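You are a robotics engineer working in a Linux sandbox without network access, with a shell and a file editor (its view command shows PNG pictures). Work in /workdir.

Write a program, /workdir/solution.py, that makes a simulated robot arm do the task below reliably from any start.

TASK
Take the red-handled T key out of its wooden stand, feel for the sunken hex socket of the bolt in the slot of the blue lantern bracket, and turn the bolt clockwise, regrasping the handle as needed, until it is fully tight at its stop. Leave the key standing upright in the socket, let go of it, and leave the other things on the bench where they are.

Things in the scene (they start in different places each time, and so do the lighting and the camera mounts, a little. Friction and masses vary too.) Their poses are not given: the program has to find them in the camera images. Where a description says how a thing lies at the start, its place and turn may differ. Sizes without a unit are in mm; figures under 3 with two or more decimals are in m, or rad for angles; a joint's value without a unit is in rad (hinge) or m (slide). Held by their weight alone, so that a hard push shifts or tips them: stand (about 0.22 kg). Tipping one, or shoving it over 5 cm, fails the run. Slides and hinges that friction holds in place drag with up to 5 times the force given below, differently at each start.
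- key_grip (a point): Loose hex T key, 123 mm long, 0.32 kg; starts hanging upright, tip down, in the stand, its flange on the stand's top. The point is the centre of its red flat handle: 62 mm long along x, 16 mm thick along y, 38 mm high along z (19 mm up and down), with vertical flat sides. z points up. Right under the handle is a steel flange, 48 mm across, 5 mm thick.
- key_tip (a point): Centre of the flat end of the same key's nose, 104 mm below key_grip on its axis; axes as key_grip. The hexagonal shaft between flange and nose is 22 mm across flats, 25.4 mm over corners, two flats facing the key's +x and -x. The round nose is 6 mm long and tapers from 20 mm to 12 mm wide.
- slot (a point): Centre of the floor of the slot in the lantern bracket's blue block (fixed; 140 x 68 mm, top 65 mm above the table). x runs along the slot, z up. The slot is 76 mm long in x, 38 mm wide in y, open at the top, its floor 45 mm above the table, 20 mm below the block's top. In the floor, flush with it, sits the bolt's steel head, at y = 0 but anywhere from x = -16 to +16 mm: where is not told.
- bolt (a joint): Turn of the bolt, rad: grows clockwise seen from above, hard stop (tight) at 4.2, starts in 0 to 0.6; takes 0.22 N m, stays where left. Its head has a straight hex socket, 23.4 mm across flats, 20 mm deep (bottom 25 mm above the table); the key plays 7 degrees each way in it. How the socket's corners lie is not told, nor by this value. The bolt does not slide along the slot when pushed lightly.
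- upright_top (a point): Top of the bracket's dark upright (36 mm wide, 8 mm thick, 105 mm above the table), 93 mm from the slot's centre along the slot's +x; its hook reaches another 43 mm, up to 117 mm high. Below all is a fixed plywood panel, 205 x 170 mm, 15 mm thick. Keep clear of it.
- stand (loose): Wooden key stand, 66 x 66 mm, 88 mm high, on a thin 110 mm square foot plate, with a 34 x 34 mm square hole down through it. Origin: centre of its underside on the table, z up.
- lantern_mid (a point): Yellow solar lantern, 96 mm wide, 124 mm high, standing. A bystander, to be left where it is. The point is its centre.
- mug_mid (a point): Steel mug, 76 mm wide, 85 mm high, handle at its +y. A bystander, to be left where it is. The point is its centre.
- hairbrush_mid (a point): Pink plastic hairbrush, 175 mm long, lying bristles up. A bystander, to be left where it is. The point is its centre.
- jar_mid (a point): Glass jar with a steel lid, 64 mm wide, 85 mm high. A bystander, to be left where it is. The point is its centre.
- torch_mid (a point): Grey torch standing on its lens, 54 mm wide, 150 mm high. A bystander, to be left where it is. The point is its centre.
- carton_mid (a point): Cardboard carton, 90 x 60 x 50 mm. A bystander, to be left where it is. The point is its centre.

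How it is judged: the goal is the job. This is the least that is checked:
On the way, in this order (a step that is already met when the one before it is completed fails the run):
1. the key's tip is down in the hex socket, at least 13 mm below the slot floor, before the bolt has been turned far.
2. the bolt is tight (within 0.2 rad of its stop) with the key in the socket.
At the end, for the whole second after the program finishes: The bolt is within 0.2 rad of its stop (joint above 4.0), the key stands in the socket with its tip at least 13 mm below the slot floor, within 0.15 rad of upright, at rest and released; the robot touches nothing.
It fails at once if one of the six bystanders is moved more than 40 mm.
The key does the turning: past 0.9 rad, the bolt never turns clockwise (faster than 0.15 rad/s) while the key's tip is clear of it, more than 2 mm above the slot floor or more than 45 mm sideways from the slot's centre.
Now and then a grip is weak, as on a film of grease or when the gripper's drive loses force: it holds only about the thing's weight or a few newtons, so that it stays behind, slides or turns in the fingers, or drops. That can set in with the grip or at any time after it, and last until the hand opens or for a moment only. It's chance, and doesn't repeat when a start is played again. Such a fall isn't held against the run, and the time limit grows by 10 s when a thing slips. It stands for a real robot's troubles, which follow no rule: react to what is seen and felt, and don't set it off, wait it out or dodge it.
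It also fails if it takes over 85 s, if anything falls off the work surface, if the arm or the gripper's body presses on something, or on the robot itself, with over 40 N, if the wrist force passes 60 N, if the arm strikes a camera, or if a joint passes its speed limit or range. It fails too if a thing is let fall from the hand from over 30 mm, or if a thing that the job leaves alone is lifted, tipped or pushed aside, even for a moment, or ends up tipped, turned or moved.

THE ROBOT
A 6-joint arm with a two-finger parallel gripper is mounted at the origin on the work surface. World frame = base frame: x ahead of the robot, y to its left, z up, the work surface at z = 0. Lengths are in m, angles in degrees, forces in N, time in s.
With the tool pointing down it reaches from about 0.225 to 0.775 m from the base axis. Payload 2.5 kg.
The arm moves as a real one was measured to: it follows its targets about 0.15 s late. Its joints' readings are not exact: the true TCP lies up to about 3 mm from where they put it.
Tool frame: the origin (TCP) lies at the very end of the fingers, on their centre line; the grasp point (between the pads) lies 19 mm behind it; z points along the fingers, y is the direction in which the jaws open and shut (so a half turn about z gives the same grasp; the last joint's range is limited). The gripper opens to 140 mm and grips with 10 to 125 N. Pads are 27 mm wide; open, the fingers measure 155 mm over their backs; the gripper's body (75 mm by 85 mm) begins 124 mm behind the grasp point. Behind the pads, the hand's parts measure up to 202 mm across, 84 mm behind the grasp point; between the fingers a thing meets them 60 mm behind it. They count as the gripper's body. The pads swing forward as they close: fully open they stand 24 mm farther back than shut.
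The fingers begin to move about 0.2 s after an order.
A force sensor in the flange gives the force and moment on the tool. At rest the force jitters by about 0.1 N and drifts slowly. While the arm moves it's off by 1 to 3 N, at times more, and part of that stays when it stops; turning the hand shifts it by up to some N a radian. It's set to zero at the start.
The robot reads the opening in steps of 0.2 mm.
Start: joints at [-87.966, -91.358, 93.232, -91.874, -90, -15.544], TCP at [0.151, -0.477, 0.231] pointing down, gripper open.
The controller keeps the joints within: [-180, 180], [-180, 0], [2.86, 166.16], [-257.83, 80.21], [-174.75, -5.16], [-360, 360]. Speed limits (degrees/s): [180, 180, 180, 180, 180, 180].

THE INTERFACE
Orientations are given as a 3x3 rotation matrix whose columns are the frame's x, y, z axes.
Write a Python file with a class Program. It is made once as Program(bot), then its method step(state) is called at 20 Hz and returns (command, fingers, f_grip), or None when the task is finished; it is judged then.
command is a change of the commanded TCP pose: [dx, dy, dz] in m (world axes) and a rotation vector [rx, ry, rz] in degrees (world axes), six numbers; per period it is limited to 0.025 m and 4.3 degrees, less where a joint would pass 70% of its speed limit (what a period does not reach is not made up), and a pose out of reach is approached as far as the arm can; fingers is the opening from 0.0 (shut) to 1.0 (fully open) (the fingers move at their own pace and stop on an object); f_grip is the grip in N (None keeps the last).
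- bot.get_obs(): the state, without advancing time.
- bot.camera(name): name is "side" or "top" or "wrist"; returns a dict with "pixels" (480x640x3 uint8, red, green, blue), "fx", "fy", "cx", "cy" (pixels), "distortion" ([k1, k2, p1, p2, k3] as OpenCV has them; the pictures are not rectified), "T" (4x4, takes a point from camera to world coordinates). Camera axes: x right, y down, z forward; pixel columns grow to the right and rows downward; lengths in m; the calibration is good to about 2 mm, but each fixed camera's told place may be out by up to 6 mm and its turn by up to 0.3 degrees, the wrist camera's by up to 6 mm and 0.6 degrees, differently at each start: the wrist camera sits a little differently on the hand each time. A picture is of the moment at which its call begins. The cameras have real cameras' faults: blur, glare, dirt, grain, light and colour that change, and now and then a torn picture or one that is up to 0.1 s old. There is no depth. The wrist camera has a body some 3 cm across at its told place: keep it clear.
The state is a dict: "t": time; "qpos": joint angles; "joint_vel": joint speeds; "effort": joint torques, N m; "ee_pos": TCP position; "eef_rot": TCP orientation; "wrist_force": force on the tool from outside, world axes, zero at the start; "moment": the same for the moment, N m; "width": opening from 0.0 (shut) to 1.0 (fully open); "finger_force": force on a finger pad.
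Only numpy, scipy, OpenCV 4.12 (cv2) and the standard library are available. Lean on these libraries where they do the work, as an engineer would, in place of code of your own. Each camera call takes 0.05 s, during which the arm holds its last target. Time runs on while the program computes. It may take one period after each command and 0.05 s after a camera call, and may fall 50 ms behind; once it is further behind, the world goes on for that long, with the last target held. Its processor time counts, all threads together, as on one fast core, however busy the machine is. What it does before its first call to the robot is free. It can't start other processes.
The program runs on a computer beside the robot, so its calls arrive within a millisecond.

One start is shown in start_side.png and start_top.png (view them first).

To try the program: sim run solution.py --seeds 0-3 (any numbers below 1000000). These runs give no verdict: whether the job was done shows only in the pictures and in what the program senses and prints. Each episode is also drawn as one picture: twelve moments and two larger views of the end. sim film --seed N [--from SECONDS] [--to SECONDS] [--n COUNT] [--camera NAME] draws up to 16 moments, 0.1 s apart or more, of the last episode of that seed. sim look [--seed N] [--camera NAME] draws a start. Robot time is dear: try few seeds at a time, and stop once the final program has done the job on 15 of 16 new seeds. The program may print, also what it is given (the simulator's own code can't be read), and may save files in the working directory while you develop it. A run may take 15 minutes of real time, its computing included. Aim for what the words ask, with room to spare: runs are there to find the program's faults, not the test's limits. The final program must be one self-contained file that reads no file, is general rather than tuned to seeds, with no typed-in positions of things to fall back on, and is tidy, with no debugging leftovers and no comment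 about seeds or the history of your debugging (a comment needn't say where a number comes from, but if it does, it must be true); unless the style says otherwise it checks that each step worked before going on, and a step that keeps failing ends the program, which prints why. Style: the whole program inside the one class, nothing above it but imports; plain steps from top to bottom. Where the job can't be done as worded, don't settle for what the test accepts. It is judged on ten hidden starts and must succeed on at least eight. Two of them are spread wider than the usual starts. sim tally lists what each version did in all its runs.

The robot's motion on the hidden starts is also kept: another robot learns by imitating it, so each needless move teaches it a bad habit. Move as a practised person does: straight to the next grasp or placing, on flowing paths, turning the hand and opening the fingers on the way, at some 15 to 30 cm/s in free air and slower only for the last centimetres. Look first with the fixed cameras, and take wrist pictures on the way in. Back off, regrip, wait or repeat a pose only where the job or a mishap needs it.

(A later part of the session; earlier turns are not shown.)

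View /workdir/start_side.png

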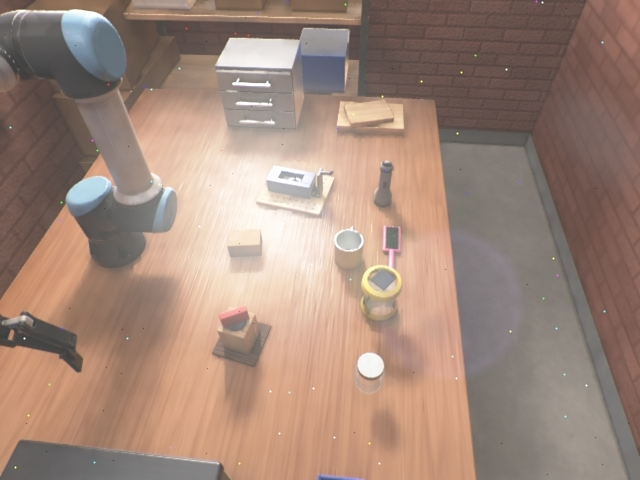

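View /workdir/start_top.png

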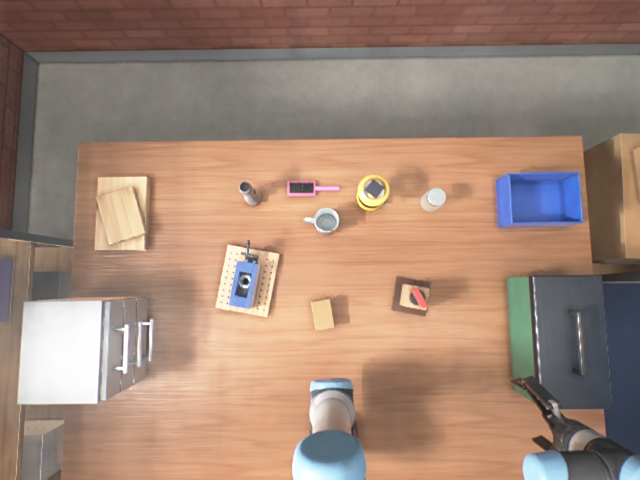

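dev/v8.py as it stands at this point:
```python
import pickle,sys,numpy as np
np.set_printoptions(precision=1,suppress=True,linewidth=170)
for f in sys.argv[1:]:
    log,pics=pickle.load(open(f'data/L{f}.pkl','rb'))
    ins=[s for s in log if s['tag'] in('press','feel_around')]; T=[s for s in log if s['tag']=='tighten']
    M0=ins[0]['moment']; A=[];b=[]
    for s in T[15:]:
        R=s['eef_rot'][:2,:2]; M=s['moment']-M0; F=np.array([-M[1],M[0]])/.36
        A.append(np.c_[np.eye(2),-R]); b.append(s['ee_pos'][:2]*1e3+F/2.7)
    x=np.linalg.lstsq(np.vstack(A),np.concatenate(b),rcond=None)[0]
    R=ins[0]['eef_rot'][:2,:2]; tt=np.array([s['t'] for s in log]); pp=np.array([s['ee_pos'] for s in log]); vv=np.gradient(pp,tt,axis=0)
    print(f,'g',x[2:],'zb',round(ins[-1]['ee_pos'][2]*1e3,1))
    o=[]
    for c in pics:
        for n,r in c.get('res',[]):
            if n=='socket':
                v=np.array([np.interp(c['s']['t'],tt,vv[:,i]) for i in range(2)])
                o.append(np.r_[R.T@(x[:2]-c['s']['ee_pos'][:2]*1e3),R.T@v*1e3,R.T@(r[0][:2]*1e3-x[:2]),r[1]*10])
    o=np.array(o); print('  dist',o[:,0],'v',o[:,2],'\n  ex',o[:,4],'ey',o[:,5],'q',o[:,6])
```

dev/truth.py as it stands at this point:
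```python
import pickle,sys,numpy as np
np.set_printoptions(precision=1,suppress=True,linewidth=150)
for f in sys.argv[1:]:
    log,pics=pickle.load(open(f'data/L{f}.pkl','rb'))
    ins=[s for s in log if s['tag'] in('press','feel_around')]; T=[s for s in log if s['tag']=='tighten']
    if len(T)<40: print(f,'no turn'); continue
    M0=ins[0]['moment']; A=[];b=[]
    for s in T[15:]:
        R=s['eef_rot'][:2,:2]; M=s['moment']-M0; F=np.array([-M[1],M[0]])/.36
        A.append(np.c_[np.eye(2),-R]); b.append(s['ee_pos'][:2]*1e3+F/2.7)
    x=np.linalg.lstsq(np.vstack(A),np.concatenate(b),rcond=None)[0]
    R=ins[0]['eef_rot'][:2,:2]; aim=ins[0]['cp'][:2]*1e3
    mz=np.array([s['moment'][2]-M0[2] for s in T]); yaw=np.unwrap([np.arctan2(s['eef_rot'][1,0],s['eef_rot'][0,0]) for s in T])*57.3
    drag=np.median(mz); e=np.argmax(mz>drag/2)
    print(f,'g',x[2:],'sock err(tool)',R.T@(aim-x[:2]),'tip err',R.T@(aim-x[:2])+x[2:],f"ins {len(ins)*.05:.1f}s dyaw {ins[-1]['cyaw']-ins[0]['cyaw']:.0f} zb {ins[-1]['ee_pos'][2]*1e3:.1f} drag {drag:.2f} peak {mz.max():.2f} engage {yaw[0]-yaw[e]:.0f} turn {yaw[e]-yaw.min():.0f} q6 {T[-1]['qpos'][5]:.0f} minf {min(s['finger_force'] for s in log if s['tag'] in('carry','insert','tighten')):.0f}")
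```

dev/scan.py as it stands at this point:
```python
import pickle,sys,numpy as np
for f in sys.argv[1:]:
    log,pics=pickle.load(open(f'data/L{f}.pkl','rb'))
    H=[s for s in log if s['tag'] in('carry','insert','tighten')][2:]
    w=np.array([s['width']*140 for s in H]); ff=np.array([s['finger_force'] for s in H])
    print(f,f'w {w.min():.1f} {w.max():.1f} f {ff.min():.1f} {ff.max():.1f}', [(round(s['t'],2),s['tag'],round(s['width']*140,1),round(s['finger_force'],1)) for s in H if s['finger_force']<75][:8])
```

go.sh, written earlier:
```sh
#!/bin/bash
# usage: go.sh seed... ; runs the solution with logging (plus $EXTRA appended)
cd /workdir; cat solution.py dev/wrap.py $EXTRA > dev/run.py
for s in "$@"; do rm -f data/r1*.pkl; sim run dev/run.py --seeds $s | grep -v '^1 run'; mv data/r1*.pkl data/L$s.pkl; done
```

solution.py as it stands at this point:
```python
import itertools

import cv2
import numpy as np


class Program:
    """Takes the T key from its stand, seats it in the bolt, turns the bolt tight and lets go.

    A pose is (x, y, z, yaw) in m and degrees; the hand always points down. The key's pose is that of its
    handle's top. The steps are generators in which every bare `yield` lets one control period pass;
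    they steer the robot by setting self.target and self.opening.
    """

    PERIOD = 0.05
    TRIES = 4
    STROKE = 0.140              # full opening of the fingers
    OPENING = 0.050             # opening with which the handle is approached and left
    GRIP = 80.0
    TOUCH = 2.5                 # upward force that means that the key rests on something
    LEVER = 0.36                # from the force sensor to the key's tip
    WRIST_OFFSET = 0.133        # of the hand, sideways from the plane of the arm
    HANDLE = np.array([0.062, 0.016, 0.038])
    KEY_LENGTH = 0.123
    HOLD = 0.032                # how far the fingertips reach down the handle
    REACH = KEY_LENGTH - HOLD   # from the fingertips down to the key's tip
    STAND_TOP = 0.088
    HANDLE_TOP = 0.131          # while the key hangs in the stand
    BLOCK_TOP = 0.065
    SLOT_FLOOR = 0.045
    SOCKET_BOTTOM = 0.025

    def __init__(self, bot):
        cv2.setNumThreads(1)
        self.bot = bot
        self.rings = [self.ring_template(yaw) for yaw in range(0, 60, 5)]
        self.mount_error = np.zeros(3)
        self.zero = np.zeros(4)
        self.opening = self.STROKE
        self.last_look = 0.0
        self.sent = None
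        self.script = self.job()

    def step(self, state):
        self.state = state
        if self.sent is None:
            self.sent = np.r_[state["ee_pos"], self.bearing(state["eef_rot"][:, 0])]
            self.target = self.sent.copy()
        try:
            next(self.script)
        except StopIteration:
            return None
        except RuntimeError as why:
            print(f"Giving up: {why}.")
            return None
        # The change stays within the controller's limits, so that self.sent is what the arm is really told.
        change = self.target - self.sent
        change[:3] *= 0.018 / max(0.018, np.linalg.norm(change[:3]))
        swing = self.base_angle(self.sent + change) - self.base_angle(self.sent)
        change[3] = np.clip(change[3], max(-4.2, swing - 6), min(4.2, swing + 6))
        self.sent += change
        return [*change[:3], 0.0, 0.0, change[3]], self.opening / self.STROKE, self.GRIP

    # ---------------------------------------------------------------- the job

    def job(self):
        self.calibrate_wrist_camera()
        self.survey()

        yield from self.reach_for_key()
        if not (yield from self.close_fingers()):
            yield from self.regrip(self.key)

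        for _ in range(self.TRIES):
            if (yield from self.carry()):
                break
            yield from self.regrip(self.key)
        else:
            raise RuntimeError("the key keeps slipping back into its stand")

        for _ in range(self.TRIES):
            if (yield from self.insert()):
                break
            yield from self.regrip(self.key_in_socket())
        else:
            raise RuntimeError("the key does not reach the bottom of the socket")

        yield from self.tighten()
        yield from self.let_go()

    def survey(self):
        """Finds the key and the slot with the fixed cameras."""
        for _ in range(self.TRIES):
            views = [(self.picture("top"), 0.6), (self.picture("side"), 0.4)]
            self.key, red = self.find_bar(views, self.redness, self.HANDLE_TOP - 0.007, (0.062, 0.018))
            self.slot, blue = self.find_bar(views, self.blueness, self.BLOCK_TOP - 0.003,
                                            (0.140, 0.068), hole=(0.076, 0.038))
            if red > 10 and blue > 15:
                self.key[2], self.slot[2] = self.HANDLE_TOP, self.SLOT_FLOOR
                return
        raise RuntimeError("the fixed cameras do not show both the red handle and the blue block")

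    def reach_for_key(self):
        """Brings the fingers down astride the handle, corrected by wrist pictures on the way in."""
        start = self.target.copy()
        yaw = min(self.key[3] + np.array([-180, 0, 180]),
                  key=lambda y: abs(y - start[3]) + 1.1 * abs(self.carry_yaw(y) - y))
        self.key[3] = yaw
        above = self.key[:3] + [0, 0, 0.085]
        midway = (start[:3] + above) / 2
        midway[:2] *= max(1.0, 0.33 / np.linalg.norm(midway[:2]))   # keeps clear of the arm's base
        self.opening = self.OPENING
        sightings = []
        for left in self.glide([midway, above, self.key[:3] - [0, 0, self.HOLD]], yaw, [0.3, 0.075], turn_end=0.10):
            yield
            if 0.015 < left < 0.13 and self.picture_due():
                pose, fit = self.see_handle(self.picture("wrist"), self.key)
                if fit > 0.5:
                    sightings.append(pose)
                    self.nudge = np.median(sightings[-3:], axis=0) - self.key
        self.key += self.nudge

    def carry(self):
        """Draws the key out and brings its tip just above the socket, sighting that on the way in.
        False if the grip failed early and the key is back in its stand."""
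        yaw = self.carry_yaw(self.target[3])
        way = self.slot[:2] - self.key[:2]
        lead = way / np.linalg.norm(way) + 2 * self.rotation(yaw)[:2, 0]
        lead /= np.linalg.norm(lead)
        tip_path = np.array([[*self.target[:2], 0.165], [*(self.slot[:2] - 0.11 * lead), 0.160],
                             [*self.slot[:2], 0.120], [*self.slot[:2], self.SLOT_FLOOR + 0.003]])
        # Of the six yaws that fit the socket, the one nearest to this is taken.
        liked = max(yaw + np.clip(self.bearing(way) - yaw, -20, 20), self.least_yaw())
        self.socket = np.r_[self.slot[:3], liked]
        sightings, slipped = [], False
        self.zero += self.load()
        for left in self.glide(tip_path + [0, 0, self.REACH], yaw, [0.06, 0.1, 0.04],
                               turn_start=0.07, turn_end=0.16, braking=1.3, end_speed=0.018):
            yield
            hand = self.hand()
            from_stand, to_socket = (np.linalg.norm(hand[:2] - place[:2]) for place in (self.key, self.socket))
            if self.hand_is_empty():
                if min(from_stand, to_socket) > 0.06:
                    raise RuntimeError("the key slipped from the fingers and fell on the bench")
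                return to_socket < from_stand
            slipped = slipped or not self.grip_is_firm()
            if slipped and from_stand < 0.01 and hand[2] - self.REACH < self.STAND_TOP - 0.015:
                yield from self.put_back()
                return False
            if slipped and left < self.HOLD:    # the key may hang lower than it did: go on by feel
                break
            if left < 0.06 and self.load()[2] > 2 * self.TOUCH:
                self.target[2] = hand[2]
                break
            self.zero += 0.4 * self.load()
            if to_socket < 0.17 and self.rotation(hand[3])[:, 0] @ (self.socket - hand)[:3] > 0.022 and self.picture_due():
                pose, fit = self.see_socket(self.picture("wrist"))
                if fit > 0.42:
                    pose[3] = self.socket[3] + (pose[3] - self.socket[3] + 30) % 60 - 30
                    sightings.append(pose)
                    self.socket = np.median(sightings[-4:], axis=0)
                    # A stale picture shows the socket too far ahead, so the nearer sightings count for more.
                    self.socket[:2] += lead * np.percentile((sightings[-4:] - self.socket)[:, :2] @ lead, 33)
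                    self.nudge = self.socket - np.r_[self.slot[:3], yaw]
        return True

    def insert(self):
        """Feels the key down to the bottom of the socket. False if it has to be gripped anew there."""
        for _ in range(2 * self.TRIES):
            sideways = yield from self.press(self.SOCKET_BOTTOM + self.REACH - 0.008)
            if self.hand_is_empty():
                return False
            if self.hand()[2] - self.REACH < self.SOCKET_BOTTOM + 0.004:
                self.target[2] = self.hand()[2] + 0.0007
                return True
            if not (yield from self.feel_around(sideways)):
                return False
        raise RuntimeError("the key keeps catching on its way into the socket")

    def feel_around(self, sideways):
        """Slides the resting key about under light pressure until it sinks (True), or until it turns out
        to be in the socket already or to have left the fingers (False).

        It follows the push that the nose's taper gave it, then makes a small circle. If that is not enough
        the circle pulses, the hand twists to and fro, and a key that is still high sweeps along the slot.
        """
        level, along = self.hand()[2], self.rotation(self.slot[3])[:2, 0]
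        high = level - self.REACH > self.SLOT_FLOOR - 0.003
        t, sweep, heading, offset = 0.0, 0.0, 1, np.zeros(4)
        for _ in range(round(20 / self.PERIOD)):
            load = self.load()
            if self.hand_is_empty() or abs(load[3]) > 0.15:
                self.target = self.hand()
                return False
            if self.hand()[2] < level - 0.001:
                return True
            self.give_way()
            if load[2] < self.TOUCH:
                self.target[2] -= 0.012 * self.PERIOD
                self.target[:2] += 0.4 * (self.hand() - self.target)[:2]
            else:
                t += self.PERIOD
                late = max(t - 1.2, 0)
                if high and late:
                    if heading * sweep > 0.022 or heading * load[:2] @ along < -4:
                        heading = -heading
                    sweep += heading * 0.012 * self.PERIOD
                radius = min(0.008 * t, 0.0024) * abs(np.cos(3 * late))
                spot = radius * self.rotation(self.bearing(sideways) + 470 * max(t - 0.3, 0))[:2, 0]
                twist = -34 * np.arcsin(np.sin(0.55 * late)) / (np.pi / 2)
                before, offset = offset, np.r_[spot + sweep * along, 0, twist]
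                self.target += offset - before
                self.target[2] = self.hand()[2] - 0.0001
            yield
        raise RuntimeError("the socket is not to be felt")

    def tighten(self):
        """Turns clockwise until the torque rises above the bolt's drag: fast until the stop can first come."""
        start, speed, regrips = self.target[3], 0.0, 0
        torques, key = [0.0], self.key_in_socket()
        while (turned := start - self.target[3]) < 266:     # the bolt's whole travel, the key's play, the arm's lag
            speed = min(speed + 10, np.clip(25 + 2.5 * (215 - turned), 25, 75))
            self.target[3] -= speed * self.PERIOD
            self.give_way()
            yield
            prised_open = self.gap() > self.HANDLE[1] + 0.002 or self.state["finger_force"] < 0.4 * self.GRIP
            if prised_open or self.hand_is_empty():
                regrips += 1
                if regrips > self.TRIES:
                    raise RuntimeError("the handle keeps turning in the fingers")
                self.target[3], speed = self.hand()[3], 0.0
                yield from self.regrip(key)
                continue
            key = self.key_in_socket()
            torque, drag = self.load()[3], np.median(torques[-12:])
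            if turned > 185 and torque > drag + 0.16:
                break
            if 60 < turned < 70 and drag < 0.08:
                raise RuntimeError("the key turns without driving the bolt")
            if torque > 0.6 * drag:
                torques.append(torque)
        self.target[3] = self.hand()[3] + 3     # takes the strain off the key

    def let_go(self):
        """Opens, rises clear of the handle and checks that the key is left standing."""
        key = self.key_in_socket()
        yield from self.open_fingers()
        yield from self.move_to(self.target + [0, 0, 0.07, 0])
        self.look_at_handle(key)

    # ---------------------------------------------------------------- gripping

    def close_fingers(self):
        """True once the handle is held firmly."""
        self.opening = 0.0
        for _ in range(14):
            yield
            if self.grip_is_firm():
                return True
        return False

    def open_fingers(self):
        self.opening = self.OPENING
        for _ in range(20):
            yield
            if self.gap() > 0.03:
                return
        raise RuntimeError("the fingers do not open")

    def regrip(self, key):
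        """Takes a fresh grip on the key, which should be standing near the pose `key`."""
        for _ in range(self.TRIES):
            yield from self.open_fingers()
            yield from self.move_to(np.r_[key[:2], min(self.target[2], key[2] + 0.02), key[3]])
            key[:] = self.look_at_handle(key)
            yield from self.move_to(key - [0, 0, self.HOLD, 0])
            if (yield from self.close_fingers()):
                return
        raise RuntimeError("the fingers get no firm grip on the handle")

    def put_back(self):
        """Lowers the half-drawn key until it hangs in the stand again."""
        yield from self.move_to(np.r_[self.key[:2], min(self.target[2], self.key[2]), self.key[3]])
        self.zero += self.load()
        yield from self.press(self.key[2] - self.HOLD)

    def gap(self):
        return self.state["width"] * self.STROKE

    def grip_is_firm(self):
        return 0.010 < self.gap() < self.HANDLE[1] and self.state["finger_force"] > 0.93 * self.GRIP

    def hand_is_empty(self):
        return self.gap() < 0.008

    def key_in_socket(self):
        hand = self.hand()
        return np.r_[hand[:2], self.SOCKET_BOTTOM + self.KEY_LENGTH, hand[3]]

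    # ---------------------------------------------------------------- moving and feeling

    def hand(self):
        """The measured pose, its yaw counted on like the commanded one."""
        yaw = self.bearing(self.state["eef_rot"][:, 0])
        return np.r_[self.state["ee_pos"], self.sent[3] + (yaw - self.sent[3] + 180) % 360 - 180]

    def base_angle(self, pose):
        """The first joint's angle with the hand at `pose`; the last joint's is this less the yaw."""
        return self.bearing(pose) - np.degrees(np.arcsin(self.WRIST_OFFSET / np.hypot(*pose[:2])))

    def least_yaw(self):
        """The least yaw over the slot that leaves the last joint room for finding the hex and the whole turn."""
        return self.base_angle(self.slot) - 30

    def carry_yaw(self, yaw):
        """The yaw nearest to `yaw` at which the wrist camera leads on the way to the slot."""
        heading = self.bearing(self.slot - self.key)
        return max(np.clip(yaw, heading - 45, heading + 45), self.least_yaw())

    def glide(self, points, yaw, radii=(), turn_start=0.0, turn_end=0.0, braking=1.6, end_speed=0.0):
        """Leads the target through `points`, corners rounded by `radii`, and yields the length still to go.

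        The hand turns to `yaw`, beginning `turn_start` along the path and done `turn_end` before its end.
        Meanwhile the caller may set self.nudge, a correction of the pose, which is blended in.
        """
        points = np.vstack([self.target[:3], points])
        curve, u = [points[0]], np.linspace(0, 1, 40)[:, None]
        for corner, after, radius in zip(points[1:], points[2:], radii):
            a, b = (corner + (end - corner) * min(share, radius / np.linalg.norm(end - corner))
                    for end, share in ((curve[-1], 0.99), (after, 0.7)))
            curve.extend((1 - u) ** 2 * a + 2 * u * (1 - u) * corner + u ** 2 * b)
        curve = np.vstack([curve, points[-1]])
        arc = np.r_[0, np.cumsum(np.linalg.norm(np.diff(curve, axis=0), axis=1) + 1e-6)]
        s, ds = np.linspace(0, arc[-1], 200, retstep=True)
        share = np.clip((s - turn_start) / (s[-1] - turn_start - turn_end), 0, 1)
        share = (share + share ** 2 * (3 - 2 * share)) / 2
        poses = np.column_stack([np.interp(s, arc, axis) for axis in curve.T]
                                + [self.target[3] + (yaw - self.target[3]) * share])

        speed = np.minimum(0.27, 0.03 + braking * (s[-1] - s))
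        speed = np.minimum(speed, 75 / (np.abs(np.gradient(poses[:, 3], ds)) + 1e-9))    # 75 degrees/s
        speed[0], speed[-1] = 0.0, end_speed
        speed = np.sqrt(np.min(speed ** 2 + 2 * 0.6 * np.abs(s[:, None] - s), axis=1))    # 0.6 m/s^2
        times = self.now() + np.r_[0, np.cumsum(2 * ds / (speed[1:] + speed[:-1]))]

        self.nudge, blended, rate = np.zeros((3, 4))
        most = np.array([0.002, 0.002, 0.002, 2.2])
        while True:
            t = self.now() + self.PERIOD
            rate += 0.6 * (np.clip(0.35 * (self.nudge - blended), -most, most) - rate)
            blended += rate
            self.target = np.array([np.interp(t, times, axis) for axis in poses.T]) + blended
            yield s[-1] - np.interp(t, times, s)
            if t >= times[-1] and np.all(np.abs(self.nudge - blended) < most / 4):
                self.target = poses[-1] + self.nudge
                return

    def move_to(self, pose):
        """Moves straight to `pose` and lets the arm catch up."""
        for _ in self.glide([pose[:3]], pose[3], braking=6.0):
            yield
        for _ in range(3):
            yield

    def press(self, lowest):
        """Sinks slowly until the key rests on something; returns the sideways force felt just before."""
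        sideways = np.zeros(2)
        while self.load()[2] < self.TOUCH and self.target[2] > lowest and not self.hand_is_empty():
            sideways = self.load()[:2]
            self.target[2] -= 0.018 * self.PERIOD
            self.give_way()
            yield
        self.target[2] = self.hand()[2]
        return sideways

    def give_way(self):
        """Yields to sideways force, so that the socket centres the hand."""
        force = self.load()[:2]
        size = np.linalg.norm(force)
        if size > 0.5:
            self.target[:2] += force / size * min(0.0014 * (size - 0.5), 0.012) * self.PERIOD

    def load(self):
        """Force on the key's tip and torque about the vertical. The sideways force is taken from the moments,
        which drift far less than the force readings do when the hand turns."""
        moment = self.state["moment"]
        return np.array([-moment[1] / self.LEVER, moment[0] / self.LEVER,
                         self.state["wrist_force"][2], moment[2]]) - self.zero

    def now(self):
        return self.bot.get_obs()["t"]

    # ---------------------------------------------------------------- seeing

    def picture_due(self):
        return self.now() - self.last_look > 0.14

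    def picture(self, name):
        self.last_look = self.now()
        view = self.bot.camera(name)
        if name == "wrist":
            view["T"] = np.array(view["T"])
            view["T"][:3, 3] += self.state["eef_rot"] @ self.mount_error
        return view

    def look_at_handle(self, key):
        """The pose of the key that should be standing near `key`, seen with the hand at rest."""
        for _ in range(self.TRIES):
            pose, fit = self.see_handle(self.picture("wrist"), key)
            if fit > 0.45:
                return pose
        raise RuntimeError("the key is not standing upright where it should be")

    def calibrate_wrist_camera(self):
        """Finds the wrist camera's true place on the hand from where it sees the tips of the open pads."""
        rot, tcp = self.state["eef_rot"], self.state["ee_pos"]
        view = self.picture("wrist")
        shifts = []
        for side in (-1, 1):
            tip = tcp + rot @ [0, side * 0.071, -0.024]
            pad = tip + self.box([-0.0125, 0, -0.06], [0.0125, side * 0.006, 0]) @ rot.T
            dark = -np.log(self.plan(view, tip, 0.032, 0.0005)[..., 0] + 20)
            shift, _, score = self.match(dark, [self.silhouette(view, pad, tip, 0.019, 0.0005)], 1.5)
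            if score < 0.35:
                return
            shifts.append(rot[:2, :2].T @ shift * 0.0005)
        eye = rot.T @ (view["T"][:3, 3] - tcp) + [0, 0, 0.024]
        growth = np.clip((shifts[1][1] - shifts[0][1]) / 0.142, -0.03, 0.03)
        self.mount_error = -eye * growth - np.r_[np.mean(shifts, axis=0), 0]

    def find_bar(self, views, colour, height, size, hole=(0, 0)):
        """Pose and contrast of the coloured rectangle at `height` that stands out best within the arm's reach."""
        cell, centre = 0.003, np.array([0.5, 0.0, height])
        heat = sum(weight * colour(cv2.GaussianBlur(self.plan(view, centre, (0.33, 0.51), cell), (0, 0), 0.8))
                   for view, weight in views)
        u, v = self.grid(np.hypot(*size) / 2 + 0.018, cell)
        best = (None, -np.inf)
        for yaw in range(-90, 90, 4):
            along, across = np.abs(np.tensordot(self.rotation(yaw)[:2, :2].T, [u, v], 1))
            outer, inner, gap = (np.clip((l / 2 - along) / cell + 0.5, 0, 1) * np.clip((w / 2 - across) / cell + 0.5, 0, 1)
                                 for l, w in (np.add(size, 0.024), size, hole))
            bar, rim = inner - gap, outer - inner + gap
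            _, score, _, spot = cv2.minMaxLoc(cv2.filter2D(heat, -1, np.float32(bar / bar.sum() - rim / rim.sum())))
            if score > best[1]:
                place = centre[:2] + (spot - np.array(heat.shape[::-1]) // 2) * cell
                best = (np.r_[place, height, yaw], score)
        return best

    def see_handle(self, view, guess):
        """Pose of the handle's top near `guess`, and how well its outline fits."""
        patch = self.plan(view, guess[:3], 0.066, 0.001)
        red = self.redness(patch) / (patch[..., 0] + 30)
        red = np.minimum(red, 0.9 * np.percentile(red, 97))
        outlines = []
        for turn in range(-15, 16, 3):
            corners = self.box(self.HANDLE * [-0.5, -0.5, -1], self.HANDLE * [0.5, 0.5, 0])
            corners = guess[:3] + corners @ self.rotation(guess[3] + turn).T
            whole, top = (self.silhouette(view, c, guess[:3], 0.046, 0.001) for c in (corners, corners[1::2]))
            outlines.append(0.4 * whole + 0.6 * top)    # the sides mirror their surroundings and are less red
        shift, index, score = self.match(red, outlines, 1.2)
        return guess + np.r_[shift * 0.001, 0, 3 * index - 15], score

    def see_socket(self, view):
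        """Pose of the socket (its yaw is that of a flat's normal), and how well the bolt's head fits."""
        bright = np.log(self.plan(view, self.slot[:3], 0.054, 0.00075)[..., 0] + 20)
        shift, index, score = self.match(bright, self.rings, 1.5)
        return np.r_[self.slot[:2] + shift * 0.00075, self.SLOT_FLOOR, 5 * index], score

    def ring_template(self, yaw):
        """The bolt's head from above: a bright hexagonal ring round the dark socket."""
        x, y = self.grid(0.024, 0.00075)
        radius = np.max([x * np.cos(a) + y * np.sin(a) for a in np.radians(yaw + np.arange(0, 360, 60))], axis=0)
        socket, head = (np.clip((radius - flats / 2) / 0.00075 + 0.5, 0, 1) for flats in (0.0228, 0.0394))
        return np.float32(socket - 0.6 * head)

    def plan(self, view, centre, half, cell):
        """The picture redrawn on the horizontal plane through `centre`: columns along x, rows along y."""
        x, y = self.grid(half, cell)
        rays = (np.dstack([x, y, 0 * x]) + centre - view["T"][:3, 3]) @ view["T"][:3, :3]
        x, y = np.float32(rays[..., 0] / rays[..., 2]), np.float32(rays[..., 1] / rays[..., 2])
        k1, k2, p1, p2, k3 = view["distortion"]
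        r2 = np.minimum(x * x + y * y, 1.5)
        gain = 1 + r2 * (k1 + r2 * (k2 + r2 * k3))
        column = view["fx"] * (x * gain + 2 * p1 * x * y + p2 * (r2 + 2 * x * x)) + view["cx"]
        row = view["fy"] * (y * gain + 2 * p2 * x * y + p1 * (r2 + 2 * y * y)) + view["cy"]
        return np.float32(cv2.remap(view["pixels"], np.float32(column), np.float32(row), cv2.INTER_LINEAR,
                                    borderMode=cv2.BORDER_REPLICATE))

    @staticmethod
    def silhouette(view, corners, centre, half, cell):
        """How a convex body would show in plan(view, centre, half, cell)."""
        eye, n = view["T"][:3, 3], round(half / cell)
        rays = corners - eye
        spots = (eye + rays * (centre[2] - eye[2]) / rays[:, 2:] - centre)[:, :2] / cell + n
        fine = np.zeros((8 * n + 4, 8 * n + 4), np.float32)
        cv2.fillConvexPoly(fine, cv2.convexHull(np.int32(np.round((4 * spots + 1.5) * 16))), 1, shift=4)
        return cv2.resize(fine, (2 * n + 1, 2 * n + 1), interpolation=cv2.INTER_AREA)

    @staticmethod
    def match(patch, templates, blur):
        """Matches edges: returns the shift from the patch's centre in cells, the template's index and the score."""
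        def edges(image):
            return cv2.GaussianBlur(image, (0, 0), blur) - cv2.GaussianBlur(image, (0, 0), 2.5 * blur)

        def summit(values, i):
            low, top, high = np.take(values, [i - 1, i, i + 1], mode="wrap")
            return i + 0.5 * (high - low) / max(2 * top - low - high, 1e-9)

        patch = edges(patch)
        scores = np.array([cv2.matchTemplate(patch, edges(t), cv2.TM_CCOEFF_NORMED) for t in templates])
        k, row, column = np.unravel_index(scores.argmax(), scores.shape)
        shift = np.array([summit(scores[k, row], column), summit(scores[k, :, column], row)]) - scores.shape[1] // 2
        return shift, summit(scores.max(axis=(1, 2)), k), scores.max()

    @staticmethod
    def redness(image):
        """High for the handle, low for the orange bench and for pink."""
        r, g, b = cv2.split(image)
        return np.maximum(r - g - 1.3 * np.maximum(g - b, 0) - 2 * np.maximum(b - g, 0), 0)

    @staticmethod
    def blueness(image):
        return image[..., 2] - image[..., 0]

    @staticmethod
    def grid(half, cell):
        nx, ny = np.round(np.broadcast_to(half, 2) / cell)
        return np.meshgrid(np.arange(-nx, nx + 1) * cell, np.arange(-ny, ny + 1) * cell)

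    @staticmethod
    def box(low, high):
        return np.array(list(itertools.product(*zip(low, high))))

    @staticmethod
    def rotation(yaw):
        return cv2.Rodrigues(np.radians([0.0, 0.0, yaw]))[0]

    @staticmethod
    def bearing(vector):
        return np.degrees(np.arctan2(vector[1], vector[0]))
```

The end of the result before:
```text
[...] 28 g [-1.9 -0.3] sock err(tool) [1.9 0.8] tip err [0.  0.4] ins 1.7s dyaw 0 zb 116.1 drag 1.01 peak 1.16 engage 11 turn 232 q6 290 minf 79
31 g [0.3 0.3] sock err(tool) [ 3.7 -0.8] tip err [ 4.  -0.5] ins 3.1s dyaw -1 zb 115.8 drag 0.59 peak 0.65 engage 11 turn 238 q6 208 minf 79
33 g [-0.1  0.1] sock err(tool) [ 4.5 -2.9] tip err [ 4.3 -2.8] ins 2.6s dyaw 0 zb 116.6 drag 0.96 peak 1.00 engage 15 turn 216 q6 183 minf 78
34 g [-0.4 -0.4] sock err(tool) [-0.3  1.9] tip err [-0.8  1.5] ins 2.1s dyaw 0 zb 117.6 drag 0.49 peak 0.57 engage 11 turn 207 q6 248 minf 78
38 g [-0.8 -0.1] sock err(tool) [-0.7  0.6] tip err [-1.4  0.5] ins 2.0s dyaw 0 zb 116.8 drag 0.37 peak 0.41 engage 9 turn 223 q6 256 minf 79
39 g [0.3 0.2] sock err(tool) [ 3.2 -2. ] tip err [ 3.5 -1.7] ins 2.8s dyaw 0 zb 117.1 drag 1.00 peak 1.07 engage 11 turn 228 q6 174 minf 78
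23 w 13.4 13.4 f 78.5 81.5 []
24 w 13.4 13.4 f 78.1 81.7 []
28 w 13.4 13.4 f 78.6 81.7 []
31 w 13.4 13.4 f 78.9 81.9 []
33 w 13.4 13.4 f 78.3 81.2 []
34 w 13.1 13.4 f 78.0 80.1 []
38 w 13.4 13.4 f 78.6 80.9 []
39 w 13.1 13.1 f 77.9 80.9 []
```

```bash
cd /workdir; python dev/v8.py 23 24 28 31 33 34 38 39; cat > dev/stop.py <<'E'
import pickle,sys,numpy as np
np.set_printoptions(precision=2,suppress=True,linewidth=190)
for f in sys.argv[1:]:
    log,pics=pickle.load(open(f'data/L{f}.pkl','rb'))
    i=max(k for k,s in enumerate(log) if s['tag']=='tighten'); z=np.mean([s['moment'][2] for s in log[-5:]])
    print(f,np.array([s['moment'][2]-z for s in log[i-10:i+8]]))
E
python dev/stop.py 23 24 28 31 33 34 38 39
python - <<'E'
import pickle,sys,cv2,numpy as np
sys.path.insert(0,'/workdir')
from solution import Program
P=Program(None); rows=[]
for f in (24,31,33,39,23):
    log,pics=pickle.load(open(f'/workdir/data/L{f}.pkl','rb'))
    cs=[c for c in pics if c.get('res') and c['res'][0][0]=='socket']; g=cs[-1]['res'][0][1][0]; r=[]
    for c in cs[-7:]:
        p=P.plan(c,g[:3],.04,.0003).astype(np.uint8)[...,::-1].copy(); e=c['res'][0][1][0]
        cv2.circle(p,tuple(((e[:2]-g[:2])/.0003+133).round().astype(int).tolist()),39,(0,255,0),1); r.append(p)
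    rows.append(np.hstack([r[0]*0]*(7-len(r))+r))
cv2.imwrite('/workdir/m.png',np.vstack(rows))
E
```

View /workdir/m.png

```text
23 g [-0.6 -0.4] zb 116.2
  dist [112.4  92.9  71.7  50.1  31.1] v [142.3 126.5 138.4 133.9 109.7] 
  ex [-1.3 -1.2 -2.1 -2.7 -2.2] ey [3.3 2.5 1.1 0.2 0.3] q [5.8 6.8 6.5 6.6 7. ]
24 g [-0.8 -0.3] zb 116.3
  dist [143.7 115.   84.8  53.2  28.2] v [210.5 183.8 198.2 189.4 136.2] 
  ex [6.6 5.2 5.1 4.7 8.1] ey [-6.8 -4.4 -3.7 -2.6 -2.9] q [5.3 6.  6.1 6.  6.5]
28 g [-1.9 -0.3] zb 116.1
  dist [151.5 119.8  86.9  54.9  30. ] v [231.3 201.  209.7 187.1 135.4] 
  ex [4.7 3.7 3.  1.8 1.8] ey [0.9 1.  1.2 0.5 0.4] q [6.4 7.3 7.5 7.3 7. ]
31 g [0.3 0.3] zb 115.8
  dist [127.  106.4  83.5  58.4  33.2] v [147.2 135.7 154.4 163.5 145. ] 
  ex [3.5 3.5 4.1 3.8 2.6] ey [-5.4 -1.8 -0.9 -0.6  0. ] q [5.3 5.7 5.9 6.2 6. ]
33 g [-0.1  0.1] zb 116.6
  dist [154.6 126.2  96.2  64.1  35. ] v [207.4 181.6 198.5 200.5 163.2] 
  ex [5.4 4.9 5.  4.5 1.9] ey [-8.3 -4.2 -3.2 -2.2 -0.8] q [4.3 5.4 5.7 6.1 5.9]
34 g [-0.4 -0.4] zb 117.6
  dist [153.1 118.8  84.8  55.6  32.2] v [259.3 211.4 206.8 169.9 130.2] 
  ex [ 1.6  0.9  0.  -0.3 -0.4] ey [2.4 2.3 2.1 1.9 1.6] q [5.2 6.  6.1 6.6 6.3]
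38 g [-0.8 -0.1] zb 116.8
  dist [152.4 125.7  95.8  63.6  37.1] v [193.2 176.  199.7 194.9 146.7] 
  ex [-0.8 -0.9 -0.6 -0.5 -0.6] ey [1.4 1.7 0.9 0.2 0.1] q [4.7 5.5 5.8 6.  6.9]
39 g [0.3 0.2] zb 117.1
  dist [154.2 119.8  85.6  51.6  26.6] v [259.8 212.6 219.  196.2 130.6] 
  ex [ 5.2  4.   3.  10.9  0.4] ey [-4.2 -2.6 -1.6 -0.4 -1. ] q [5.6 6.4 6.3 4.4 6.5]
23 [0.6  0.61 0.61 0.61 0.6  0.61 0.62 0.63 0.62 0.62 0.7  0.89 0.95 0.75 0.17 0.16 0.02 0.01]
24 [0.23 0.23 0.23 0.23 0.23 0.23 0.23 0.24 0.24 0.26 0.37 0.53 0.66 0.46 0.14 0.1  0.01 0.  ]
28 [0.98 0.96 0.97 0.96 0.97 0.97 0.97 0.96 0.97 1.   1.12 1.3  1.31 0.98 0.3  0.35 0.   0.  ]
31 [0.58 0.58 0.58 0.58 0.59 0.58 0.58 0.59 0.58 0.57 0.58 0.76 0.88 0.7  0.2  0.17 0.01 0.  ]
33 [0.93 0.92 0.92 0.93 0.92 0.93 0.92 0.93 0.93 0.93 0.99 1.11 1.16 0.9  0.37 0.33 0.   0.  ]
34 [ 0.49  0.48  0.47  0.48  0.47  0.47  0.46  0.47  0.46  0.46  0.58  0.74  0.79  0.6   0.24  0.17 -0.   -0.01]
38 [0.36 0.35 0.36 0.35 0.35 0.35 0.36 0.35 0.35 0.34 0.35 0.53 0.67 0.46 0.12 0.08 0.02 0.01]
39 [1.01 1.02 1.02 1.01 1.02 1.02 1.02 1.01 1.02 1.02 1.09 1.25 1.21 1.   0.12 0.29 0.01 0.01]
```

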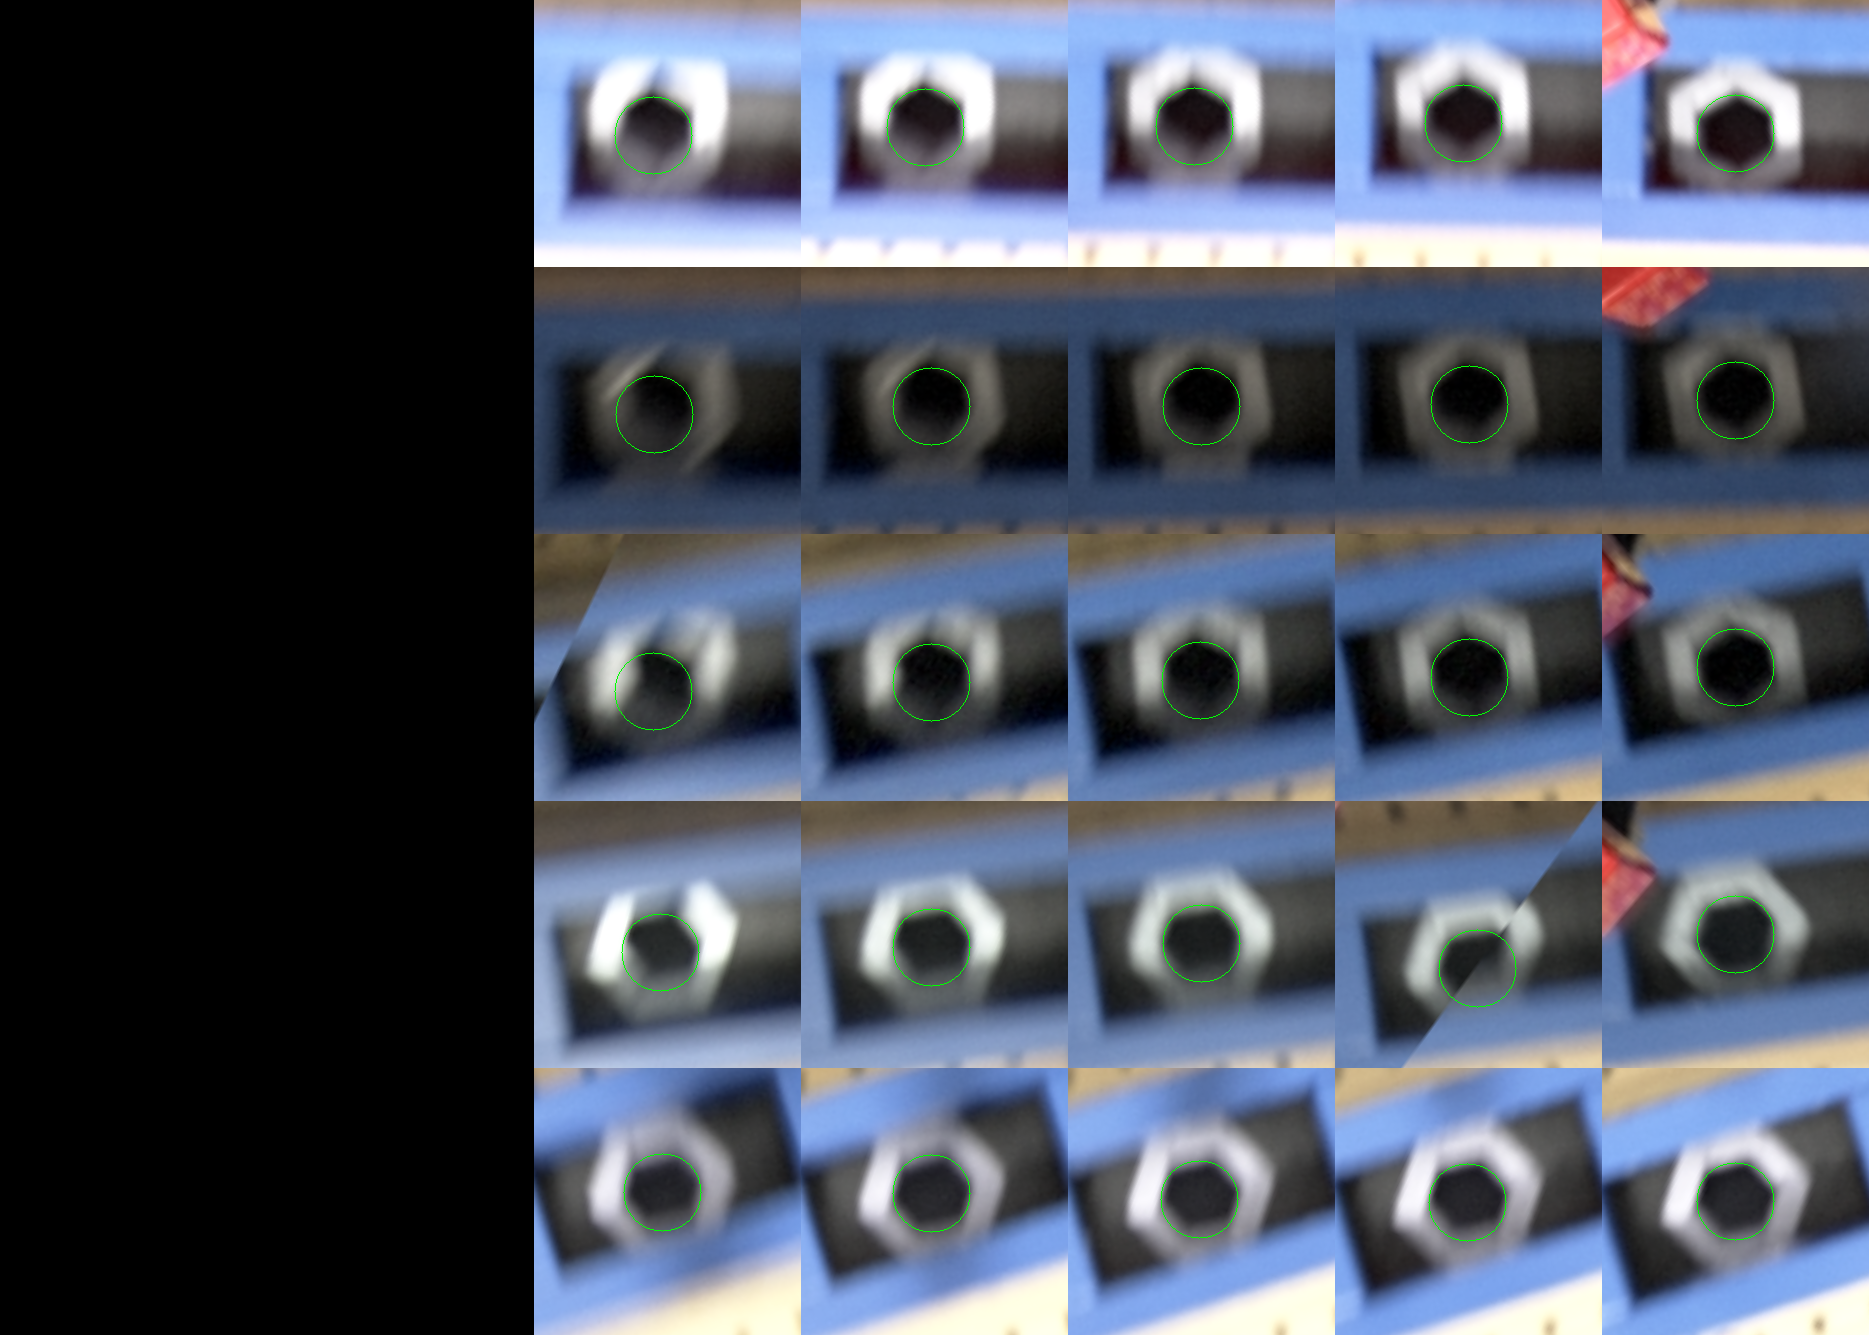

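```bash
cd /workdir; cat > dev/v10.py <<'E'
import pickle,sys,cv2,numpy as np
sys.path.insert(0,'.')
from solution import Program
P=Program(None); np.set_printoptions(precision=1,suppress=True,linewidth=200)
D=[]
for f,lag in [(0,.012),(1,.012),(2,.012),(11,.012),(18,.012),(37,.012),(4,.015),(6,.015),(7,.015),(9,.015)]+[(k,0) for k in (12,13,14,16,20,21,22,23,24,28,31,33,34,38,39)]:
    log,pics=pickle.load(open(f'data/L{f}.pkl','rb'))
    ins=[s for s in log if s['tag'] in('insert','feel_around')] ; T=[s for s in log if s['tag']=='tighten']
    M0=[s for s in log if s['tag']=='carry'][-1]['moment']; A=[];b=[]
    for s in T[15:]:
        if s['finger_force']<60: break
        R=s['eef_rot'][:2,:2]; M=s['moment']-M0; F=np.array([-M[1],M[0]])/.36
        A.append(np.c_[np.eye(2),-R]); b.append(s['ee_pos'][:2]*1e3+F/2.7)
    if len(A)<30: continue
    x=np.linalg.lstsq(np.vstack(A),np.concatenate(b),rcond=None)[0]
    tt=np.array([s['t'] for s in log]); pp=np.array([s['ee_pos'] for s in log]); vv=np.gradient(pp,tt,axis=0)
    cs=[c for c in pics if c.get('res') and c['res'][0][0]=='socket'][-3:]
    for c in cs:
        c['v']=np.array([np.interp(c['s']['t'],tt,vv[:,i]) for i in range(3)]); c['T'][:3,3]+=lag*c['v']
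    D.append((f,x,cs))
for name,fn,blur in [('log',lambda p:np.log(p[...,0]+20),1.5),('lin',lambda p:p[...,0].copy(),1.5),('sq',lambda p:p[...,0]**2,1.5),('log2',lambda p:np.log(p[...,0]+20),2.5),('lin2',lambda p:p[...,0].copy(),2.5)]:
    E=[];V=[];Q=[];S=[]
    for f,x,cs in D:
        e=[]
        for c in cs:
            g=np.r_[x[:2]/1e3+.005,.045]; sh,_,q=P.match(fn(P.plan(c,g,.045,.00075)),P.rings,blur)
            e.append(sh*.75+5); Q.append(q)
        v=np.array([c['v'][:2] for c in cs]); u=v[-1]/np.linalg.norm(v[-1]); e=np.array(e)
        k=np.argsort(e@u)[1]; E.append(e[k]); V.append(v[k]); 
    E=np.array(E);V=np.array(V); U=V/np.linalg.norm(V,axis=1)[:,None]
    A=np.vstack([np.c_[np.eye(2),v] for v in V]); x=np.linalg.lstsq(A,E.ravel(),rcond=None)[0]
    print(name,'bias xy, lag ms',x,'rms',np.sqrt((E**2).sum(1).mean()).round(2),'res',np.sqrt(((E.ravel()-A@x)**2).mean()*2).round(2),'q',np.min(Q).round(2),np.median(Q).round(2))
    print('   along',(E*U).sum(1)); print('   cross',E[:,1]*U[:,0]-E[:,0]*U[:,1])
print('   vy',V[:,1]*10,[d[0] for d in D])
E
python dev/v10.py
```

```text
log bias xy, lag ms [-0.4  1.9 11.7] rms 3.88 res 2.32 q 0.38 0.65
   along [-0.8  1.1  0.6  0.8  1.6  7.6 -0.5 -1.4  0.3  2.   5.9  4.   3.1  7.5  7.5  0.2  3.3 -1.6  6.2  2.1  3.3  4.8 -0.1 -0.4  2.8]
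   cross [ 1.1  0.1 -1.8 -1.8 -0.3 -0.7  0.3  0.   0.5 -0.3  1.1 -2.4  0.8 -0.1  0.7 -1.4  0.4 -1.6  1.  -0.2 -2.1  0.7 -1.9 -0.4  2.1]
lin bias xy, lag ms [-0.4  1.3 10.7] rms 3.45 res 2.31 q 0.43 0.72
   along [-0.8  0.9  0.7  1.1  1.6  7.4  0.  -1.3  0.2  2.   4.2  2.4  2.   7.5  7.6  1.7  2.7 -0.4  4.6  2.2  2.2  3.3  0.3  0.8  1.8]
   cross [ 1.1  0.2 -1.8 -1.9 -0.4 -0.8  0.2 -0.   0.5 -0.3  0.8 -2.1  0.7 -0.   0.6 -1.8  0.3 -1.9  0.8 -0.2 -2.   0.4 -1.9 -0.8  1.8]
sq bias xy, lag ms [-0.4  1.  10.1] rms 3.26 res 2.35 q 0.43 0.7
   along [-0.7  0.6  0.8  1.2  1.5  7.3  0.2 -1.2  0.1  2.   3.1  1.9  2.   7.5  7.5  2.1  2.5  0.1  3.6  2.3  1.4  2.3  0.4  1.2  1.5]
   cross [ 1.1  0.2 -1.8 -1.9 -0.4 -0.9  0.1 -0.1  0.5 -0.1  0.6 -1.9  0.7 -0.   0.5 -1.9  0.2 -1.8  0.6 -0.2 -2.   0.3 -1.9 -0.8  1.7]
log2 bias xy, lag ms [-0.4  1.3 10.6] rms 3.42 res 2.31 q 0.55 0.79
   along [-0.7  0.8  0.8  1.1  1.4  7.6 -0.1 -1.3  0.2  2.1  4.3  2.2  2.3  7.4  7.5  1.5  2.7 -0.3  4.3  2.2  1.8  3.1  0.5  0.9  2. ]
   cross [ 1.3  0.2 -1.8 -1.8 -0.1 -0.9  0.2 -0.1  0.6 -0.2  0.8 -2.1  0.9 -0.   0.4 -2.   0.4 -1.9  0.6 -0.1 -2.   0.4 -1.8 -0.7  1.8]
lin2 bias xy, lag ms [-0.3  1.2 10.2] rms 3.32 res 2.34 q 0.57 0.81
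   along [-0.7  0.7  0.8  1.2  1.4  7.6  0.  -1.3  0.2  2.2  3.5  1.9  2.2  7.4  7.5  1.8  2.6  0.   3.6  2.2  1.5  2.6  0.4  1.1  1.6]
   cross [ 1.3  0.2 -1.7 -1.8 -0.1 -0.9  0.1 -0.1  0.7 -0.2  0.6 -2.1  0.9  0.   0.4 -1.9  0.3 -1.8  0.5 -0.1 -2.1  0.3 -1.9 -0.8  1.7]
   vy [-1.5  1.7 -1.6 -1.5  1.1  1.2 -1.6 -1.2  1.2  1.   2.3  2.   1.8  1.3  1.7 -2.1  2.  -1.9  2.2 -1.8  2.2  2.  -1.7 -2.   2.1] [0, 1, 2, 11, 18, 37, 4, 6, 7, 9, 12, 13, 14, 16, 20, 21, 22, 23, 24, 28, 31, 33, 34, 38, 39]
```

```bash
cd /workdir; python - <<'E'
s=open('solution.py').read()
def rep(a,b):
    global s
    assert s.count(a)==1,a
    s=s.replace(a,b)
rep('''        bright = np.log(self.plan(view, self.slot[:3], 0.054, 0.00075)[..., 0] + 20)
        shift, index, score = self.match(bright, self.rings, 1.5)
''','''        bright = self.plan(view, self.slot[:3], 0.054, 0.00075)[..., 0]     # in red light the block is dark
        shift, index, score = self.match(bright, self.rings, 2.2)
''')
rep("if fit > 0.42:","if fit > 0.5:")
rep("@ lead, 33)","@ lead, 15)")
rep("drag + 0.16","drag + 0.11")
rep("turn_end=0.16, braking=1.3, end_speed=0.018","turn_end=0.16, slow=0.12, end_speed=0.018")
rep("[0.3, 0.075], turn_end=0.10):","[0.3, 0.075],\n                               turn_end=0.10, slow=0.04):")
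rep("braking=1.6, end_speed=0.0","slow=0.0, end_speed=0.0")
rep('''        Meanwhile the caller''','''        The last `slow` of the path is taken at 10 cm/s at most.
        Meanwhile the caller''')
rep('''        speed = np.minimum(0.27, 0.03 + braking * (s[-1] - s))
''','''        left = s[-1] - s
        speed = np.minimum(np.clip(0.10 + 1.8 * (left - slow), 0.10, 0.27), 0.03 + 2.5 * left)
''')
rep("yield s[-1] - np.interp(t, times, s)","yield np.interp(t, times, left)")
rep("pose[3], braking=6.0)","pose[3])")
open('solution.py','w').write(s)
E
S="24 33 16 25 26 27"; dev/go.sh $S | grep -v -e printed -e drawn; python dev/truth.py $S; python dev/v8.py $S; python dev/stop.py $S; python dev/scan.py $S
```

```text
seed 24: ran (16.64 s, 0.29 s of it while the program computed)
  peaks (forces smoothed over 0.04 s; joint_speed as a share of its limit): {'wrist_N': 14.83, 'joint_speed': 0.42}
    reach_for_key@0.0 close_fingers@3.0 carry@3.4 press@7.7 feel_around@8.3 press@9.0 tighten@9.8 open_fingers@13.7 move_to@14.0 job@15.1
seed 33: ran (16.52 s, 0.28 s of it while the program computed)
  peaks (forces smoothed over 0.04 s; joint_speed as a share of its limit): {'wrist_N': 12.74, 'joint_speed': 0.41}
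    reach_for_key@0.0 close_fingers@3.5 carry@3.9 press@7.5 feel_around@8.2 press@9.0 tighten@9.7 open_fingers@13.6 move_to@13.9 job@15.0
seed 16: ran (15.47 s, 0.22 s of it while the program computed)
  peaks (forces smoothed over 0.04 s; joint_speed as a share of its limit): {'wrist_N': 14.49, 'joint_speed': 0.41}
    reach_for_key@0.0 close_fingers@3.0 carry@3.4 press@7.5 tighten@8.9 open_fingers@12.6 move_to@12.9 job@14.0
seed 25: ran (18.61 s, 0.26 s of it while the program computed)
  peaks (forces smoothed over 0.04 s; joint_speed as a share of its limit): {'wrist_N': 21.22, 'joint_speed': 0.54}
    reach_for_key@0.0 close_fingers@4.7 carry@5.1 press@9.2 feel_around@9.9 press@10.8 tighten@11.6 open_fingers@15.7 move_to@16.0 job@17.1
seed 26: ran (17.7 s, 0.25 s of it while the program computed)
  peaks (forces smoothed over 0.04 s; joint_speed as a share of its limit): {'wrist_N': 17.32, 'joint_speed': 0.41}
    reach_for_key@0.0 close_fingers@4.5 carry@4.9 press@8.7 feel_around@9.3 press@9.4 tighten@10.3 open_fingers@14.8 move_to@15.1 job@16.2
seed 27: ran (16.94 s, 0.24 s of it while the program computed)
  peaks (forces smoothed over 0.04 s; joint_speed as a share of its limit): {'wrist_N': 17.38, 'joint_speed': 0.41}
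    reach_for_key@0.0 close_fingers@3.6 carry@4.0 press@7.7 feel_around@8.4 press@8.5 tighten@9.4 open_fingers@14.0 move_to@14.3 job@15.4
24 g [-1.9 -0.4] sock err(tool) [ 1.4 -0.9] tip err [-0.5 -1.3] ins 2.1s dyaw 0 zb 117.0 drag 0.18 peak 0.26 engage 9 turn 221 q6 192 minf 78
33 g [-0.   0.1] sock err(tool) [ 1.2 -0.9] tip err [ 1.2 -0.8] ins 2.2s dyaw 0 zb 117.4 drag 0.96 peak 1.03 engage 11 turn 217 q6 183 minf 78
16 g [-0.5 -0.1] sock err(tool) [0.  0.5] tip err [-0.5  0.4] ins 1.4s dyaw 0 zb 117.0 drag 0.91 peak 1.00 engage 15 turn 208 q6 180 minf 79
25 g [-1.6 -0.4] sock err(tool) [ 0.5 -0.9] tip err [-1.1 -1.3] ins 2.4s dyaw 0 zb 116.8 drag 0.55 peak 0.56 engage 11 turn 223 q6 293 minf 78
26 g [-0.3  0.2] sock err(tool) [-1. -0.] tip err [-1.2  0.2] ins 1.7s dyaw 0 zb 116.7 drag 0.50 peak 0.53 engage 11 turn 232 q6 281 minf 78
27 g [-2.4 -0.1] sock err(tool) [1.5 0.7] tip err [-0.9  0.6] ins 1.7s dyaw 0 zb 116.2 drag 1.01 peak 1.09 engage 11 turn 235 q6 160 minf 79
24 g [-1.9 -0.4] zb 117.0
  dist [142.1 114.8  88.3  67.2  51.8  39.1  26.5] v [203.6 169.9 158.2 116.3  88.3  82.2  80.2] 
  ex [4.3 3.4 3.1 2.3 2.  1.5 1.4] ey [-4.7 -3.1 -2.5 -1.6 -1.1 -0.8 -0.5] q [6.7 7.6 7.7 7.9 8.1 8.  7.7]
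33 g [-0.   0.1] zb 117.4
  dist [151.9 125.   97.7  74.6  56.8  42.3  28.7] v [198.7 169.4 167.6 130.1 102.   90.4  84.2] 
  ex [3.3 3.1 2.7 1.9 1.4 1.1 4.5] ey [-4.1 -2.5 -2.  -1.1 -0.7 -0.6 -0.6] q [5.6 7.3 7.4 8.  8.  8.  7.9]
16 g [-0.5 -0.1] zb 117.0
  dist [170.  141.4 110.1  82.1  61.1  45.2  31.2] v [210.8 186.1 196.9 158.  115.4  95.4  86.5] 
  ex [ 1.9  1.4  1.3  0.8  0.3  0.2 -0.1] ey [-0.6 -0.3 -0.1  0.1  0.4  0.5  0.6] q [7.3 7.7 7.9 8.1 8.2 8.  7.9]
25 g [-1.6 -0.4] zb 116.8
  dist [155.7 123.8  93.3  69.1  52.   38.8  26.6] v [244.  193.7 181.7 130.5  94.5  81.4  75.8] 
  ex [3.3 2.1 2.1 1.3 0.8 0.6 0.5] ey [-3.6 -2.2 -1.7 -1.2 -1.  -0.9 -0.8] q [7.3 7.8 8.  8.3 8.4 8.4 8.4]
26 g [-0.3  0.2] zb 116.7
  dist [170.3 138.4 106.5  80.2  60.6  45.4  31.4] v [239.5 198.7 193.3 145.1 108.9  93.   85.7] 
  ex [-0.2 -0.3 -0.1 -0.3 -0.8 -1.  -1.1] ey [ 3.8  2.5  1.6  0.9  0.1 -0.2 -0.4] q [7.5 7.8 7.9 7.9 8.  7.7 8. ]
27 g [-2.4 -0.1] zb 116.2
  dist [157.7 128.9  99.3  74.5  55.8  40.7  26.9] v [214.5 182.5 180.2 137.9 106.   92.2  84.2] 
  ex [4.  3.3 3.6 3.1 2.  5.3 1.2] ey [-2.8 -0.7  0.2  0.7  0.8  0.6  0.8] q [6.  7.2 7.8 8.1 8.2 8.  7.6]
24 [0.22 0.23 0.22 0.22 0.22 0.23 0.23 0.23 0.24 0.23 0.23 0.4  0.53 0.33 0.1  0.07 0.01 0.01]
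33 [ 0.93  0.93  0.93  0.93  0.93  0.93  0.93  0.93  0.93  0.93  1.03  1.14  1.16  0.89  0.3   0.3  -0.   -0.  ]
16 [ 0.93  0.93  0.93  0.92  0.93  0.93  0.94  0.93  0.94  0.92  0.93  1.05  1.19  0.92  0.37  0.32 -0.    0.  ]
25 [ 0.52  0.52  0.52  0.51  0.51  0.52  0.51  0.51  0.52  0.52  0.52  0.73  0.88  0.65  0.16  0.11  0.   -0.  ]
26 [0.49 0.5  0.48 0.48 0.49 0.47 0.48 0.49 0.5  0.49 0.49 0.7  0.85 0.65 0.1  0.11 0.01 0.  ]
27 [ 1.01  1.01  1.02  1.02  1.01  1.02  1.02  1.02  1.02  1.12  1.12  1.31  1.09  0.71  0.65  0.54  0.01 -0.  ]
24 w 13.4 13.4 f 78.1 80.4 []
33 w 13.4 13.4 f 78.3 80.3 []
16 w 13.4 13.4 f 78.6 80.9 []
25 w 13.1 13.1 f 77.9 81.1 []
26 w 13.4 13.4 f 78.4 81.0 []
27 w 13.4 13.4 f 79.1 81.8 []
```

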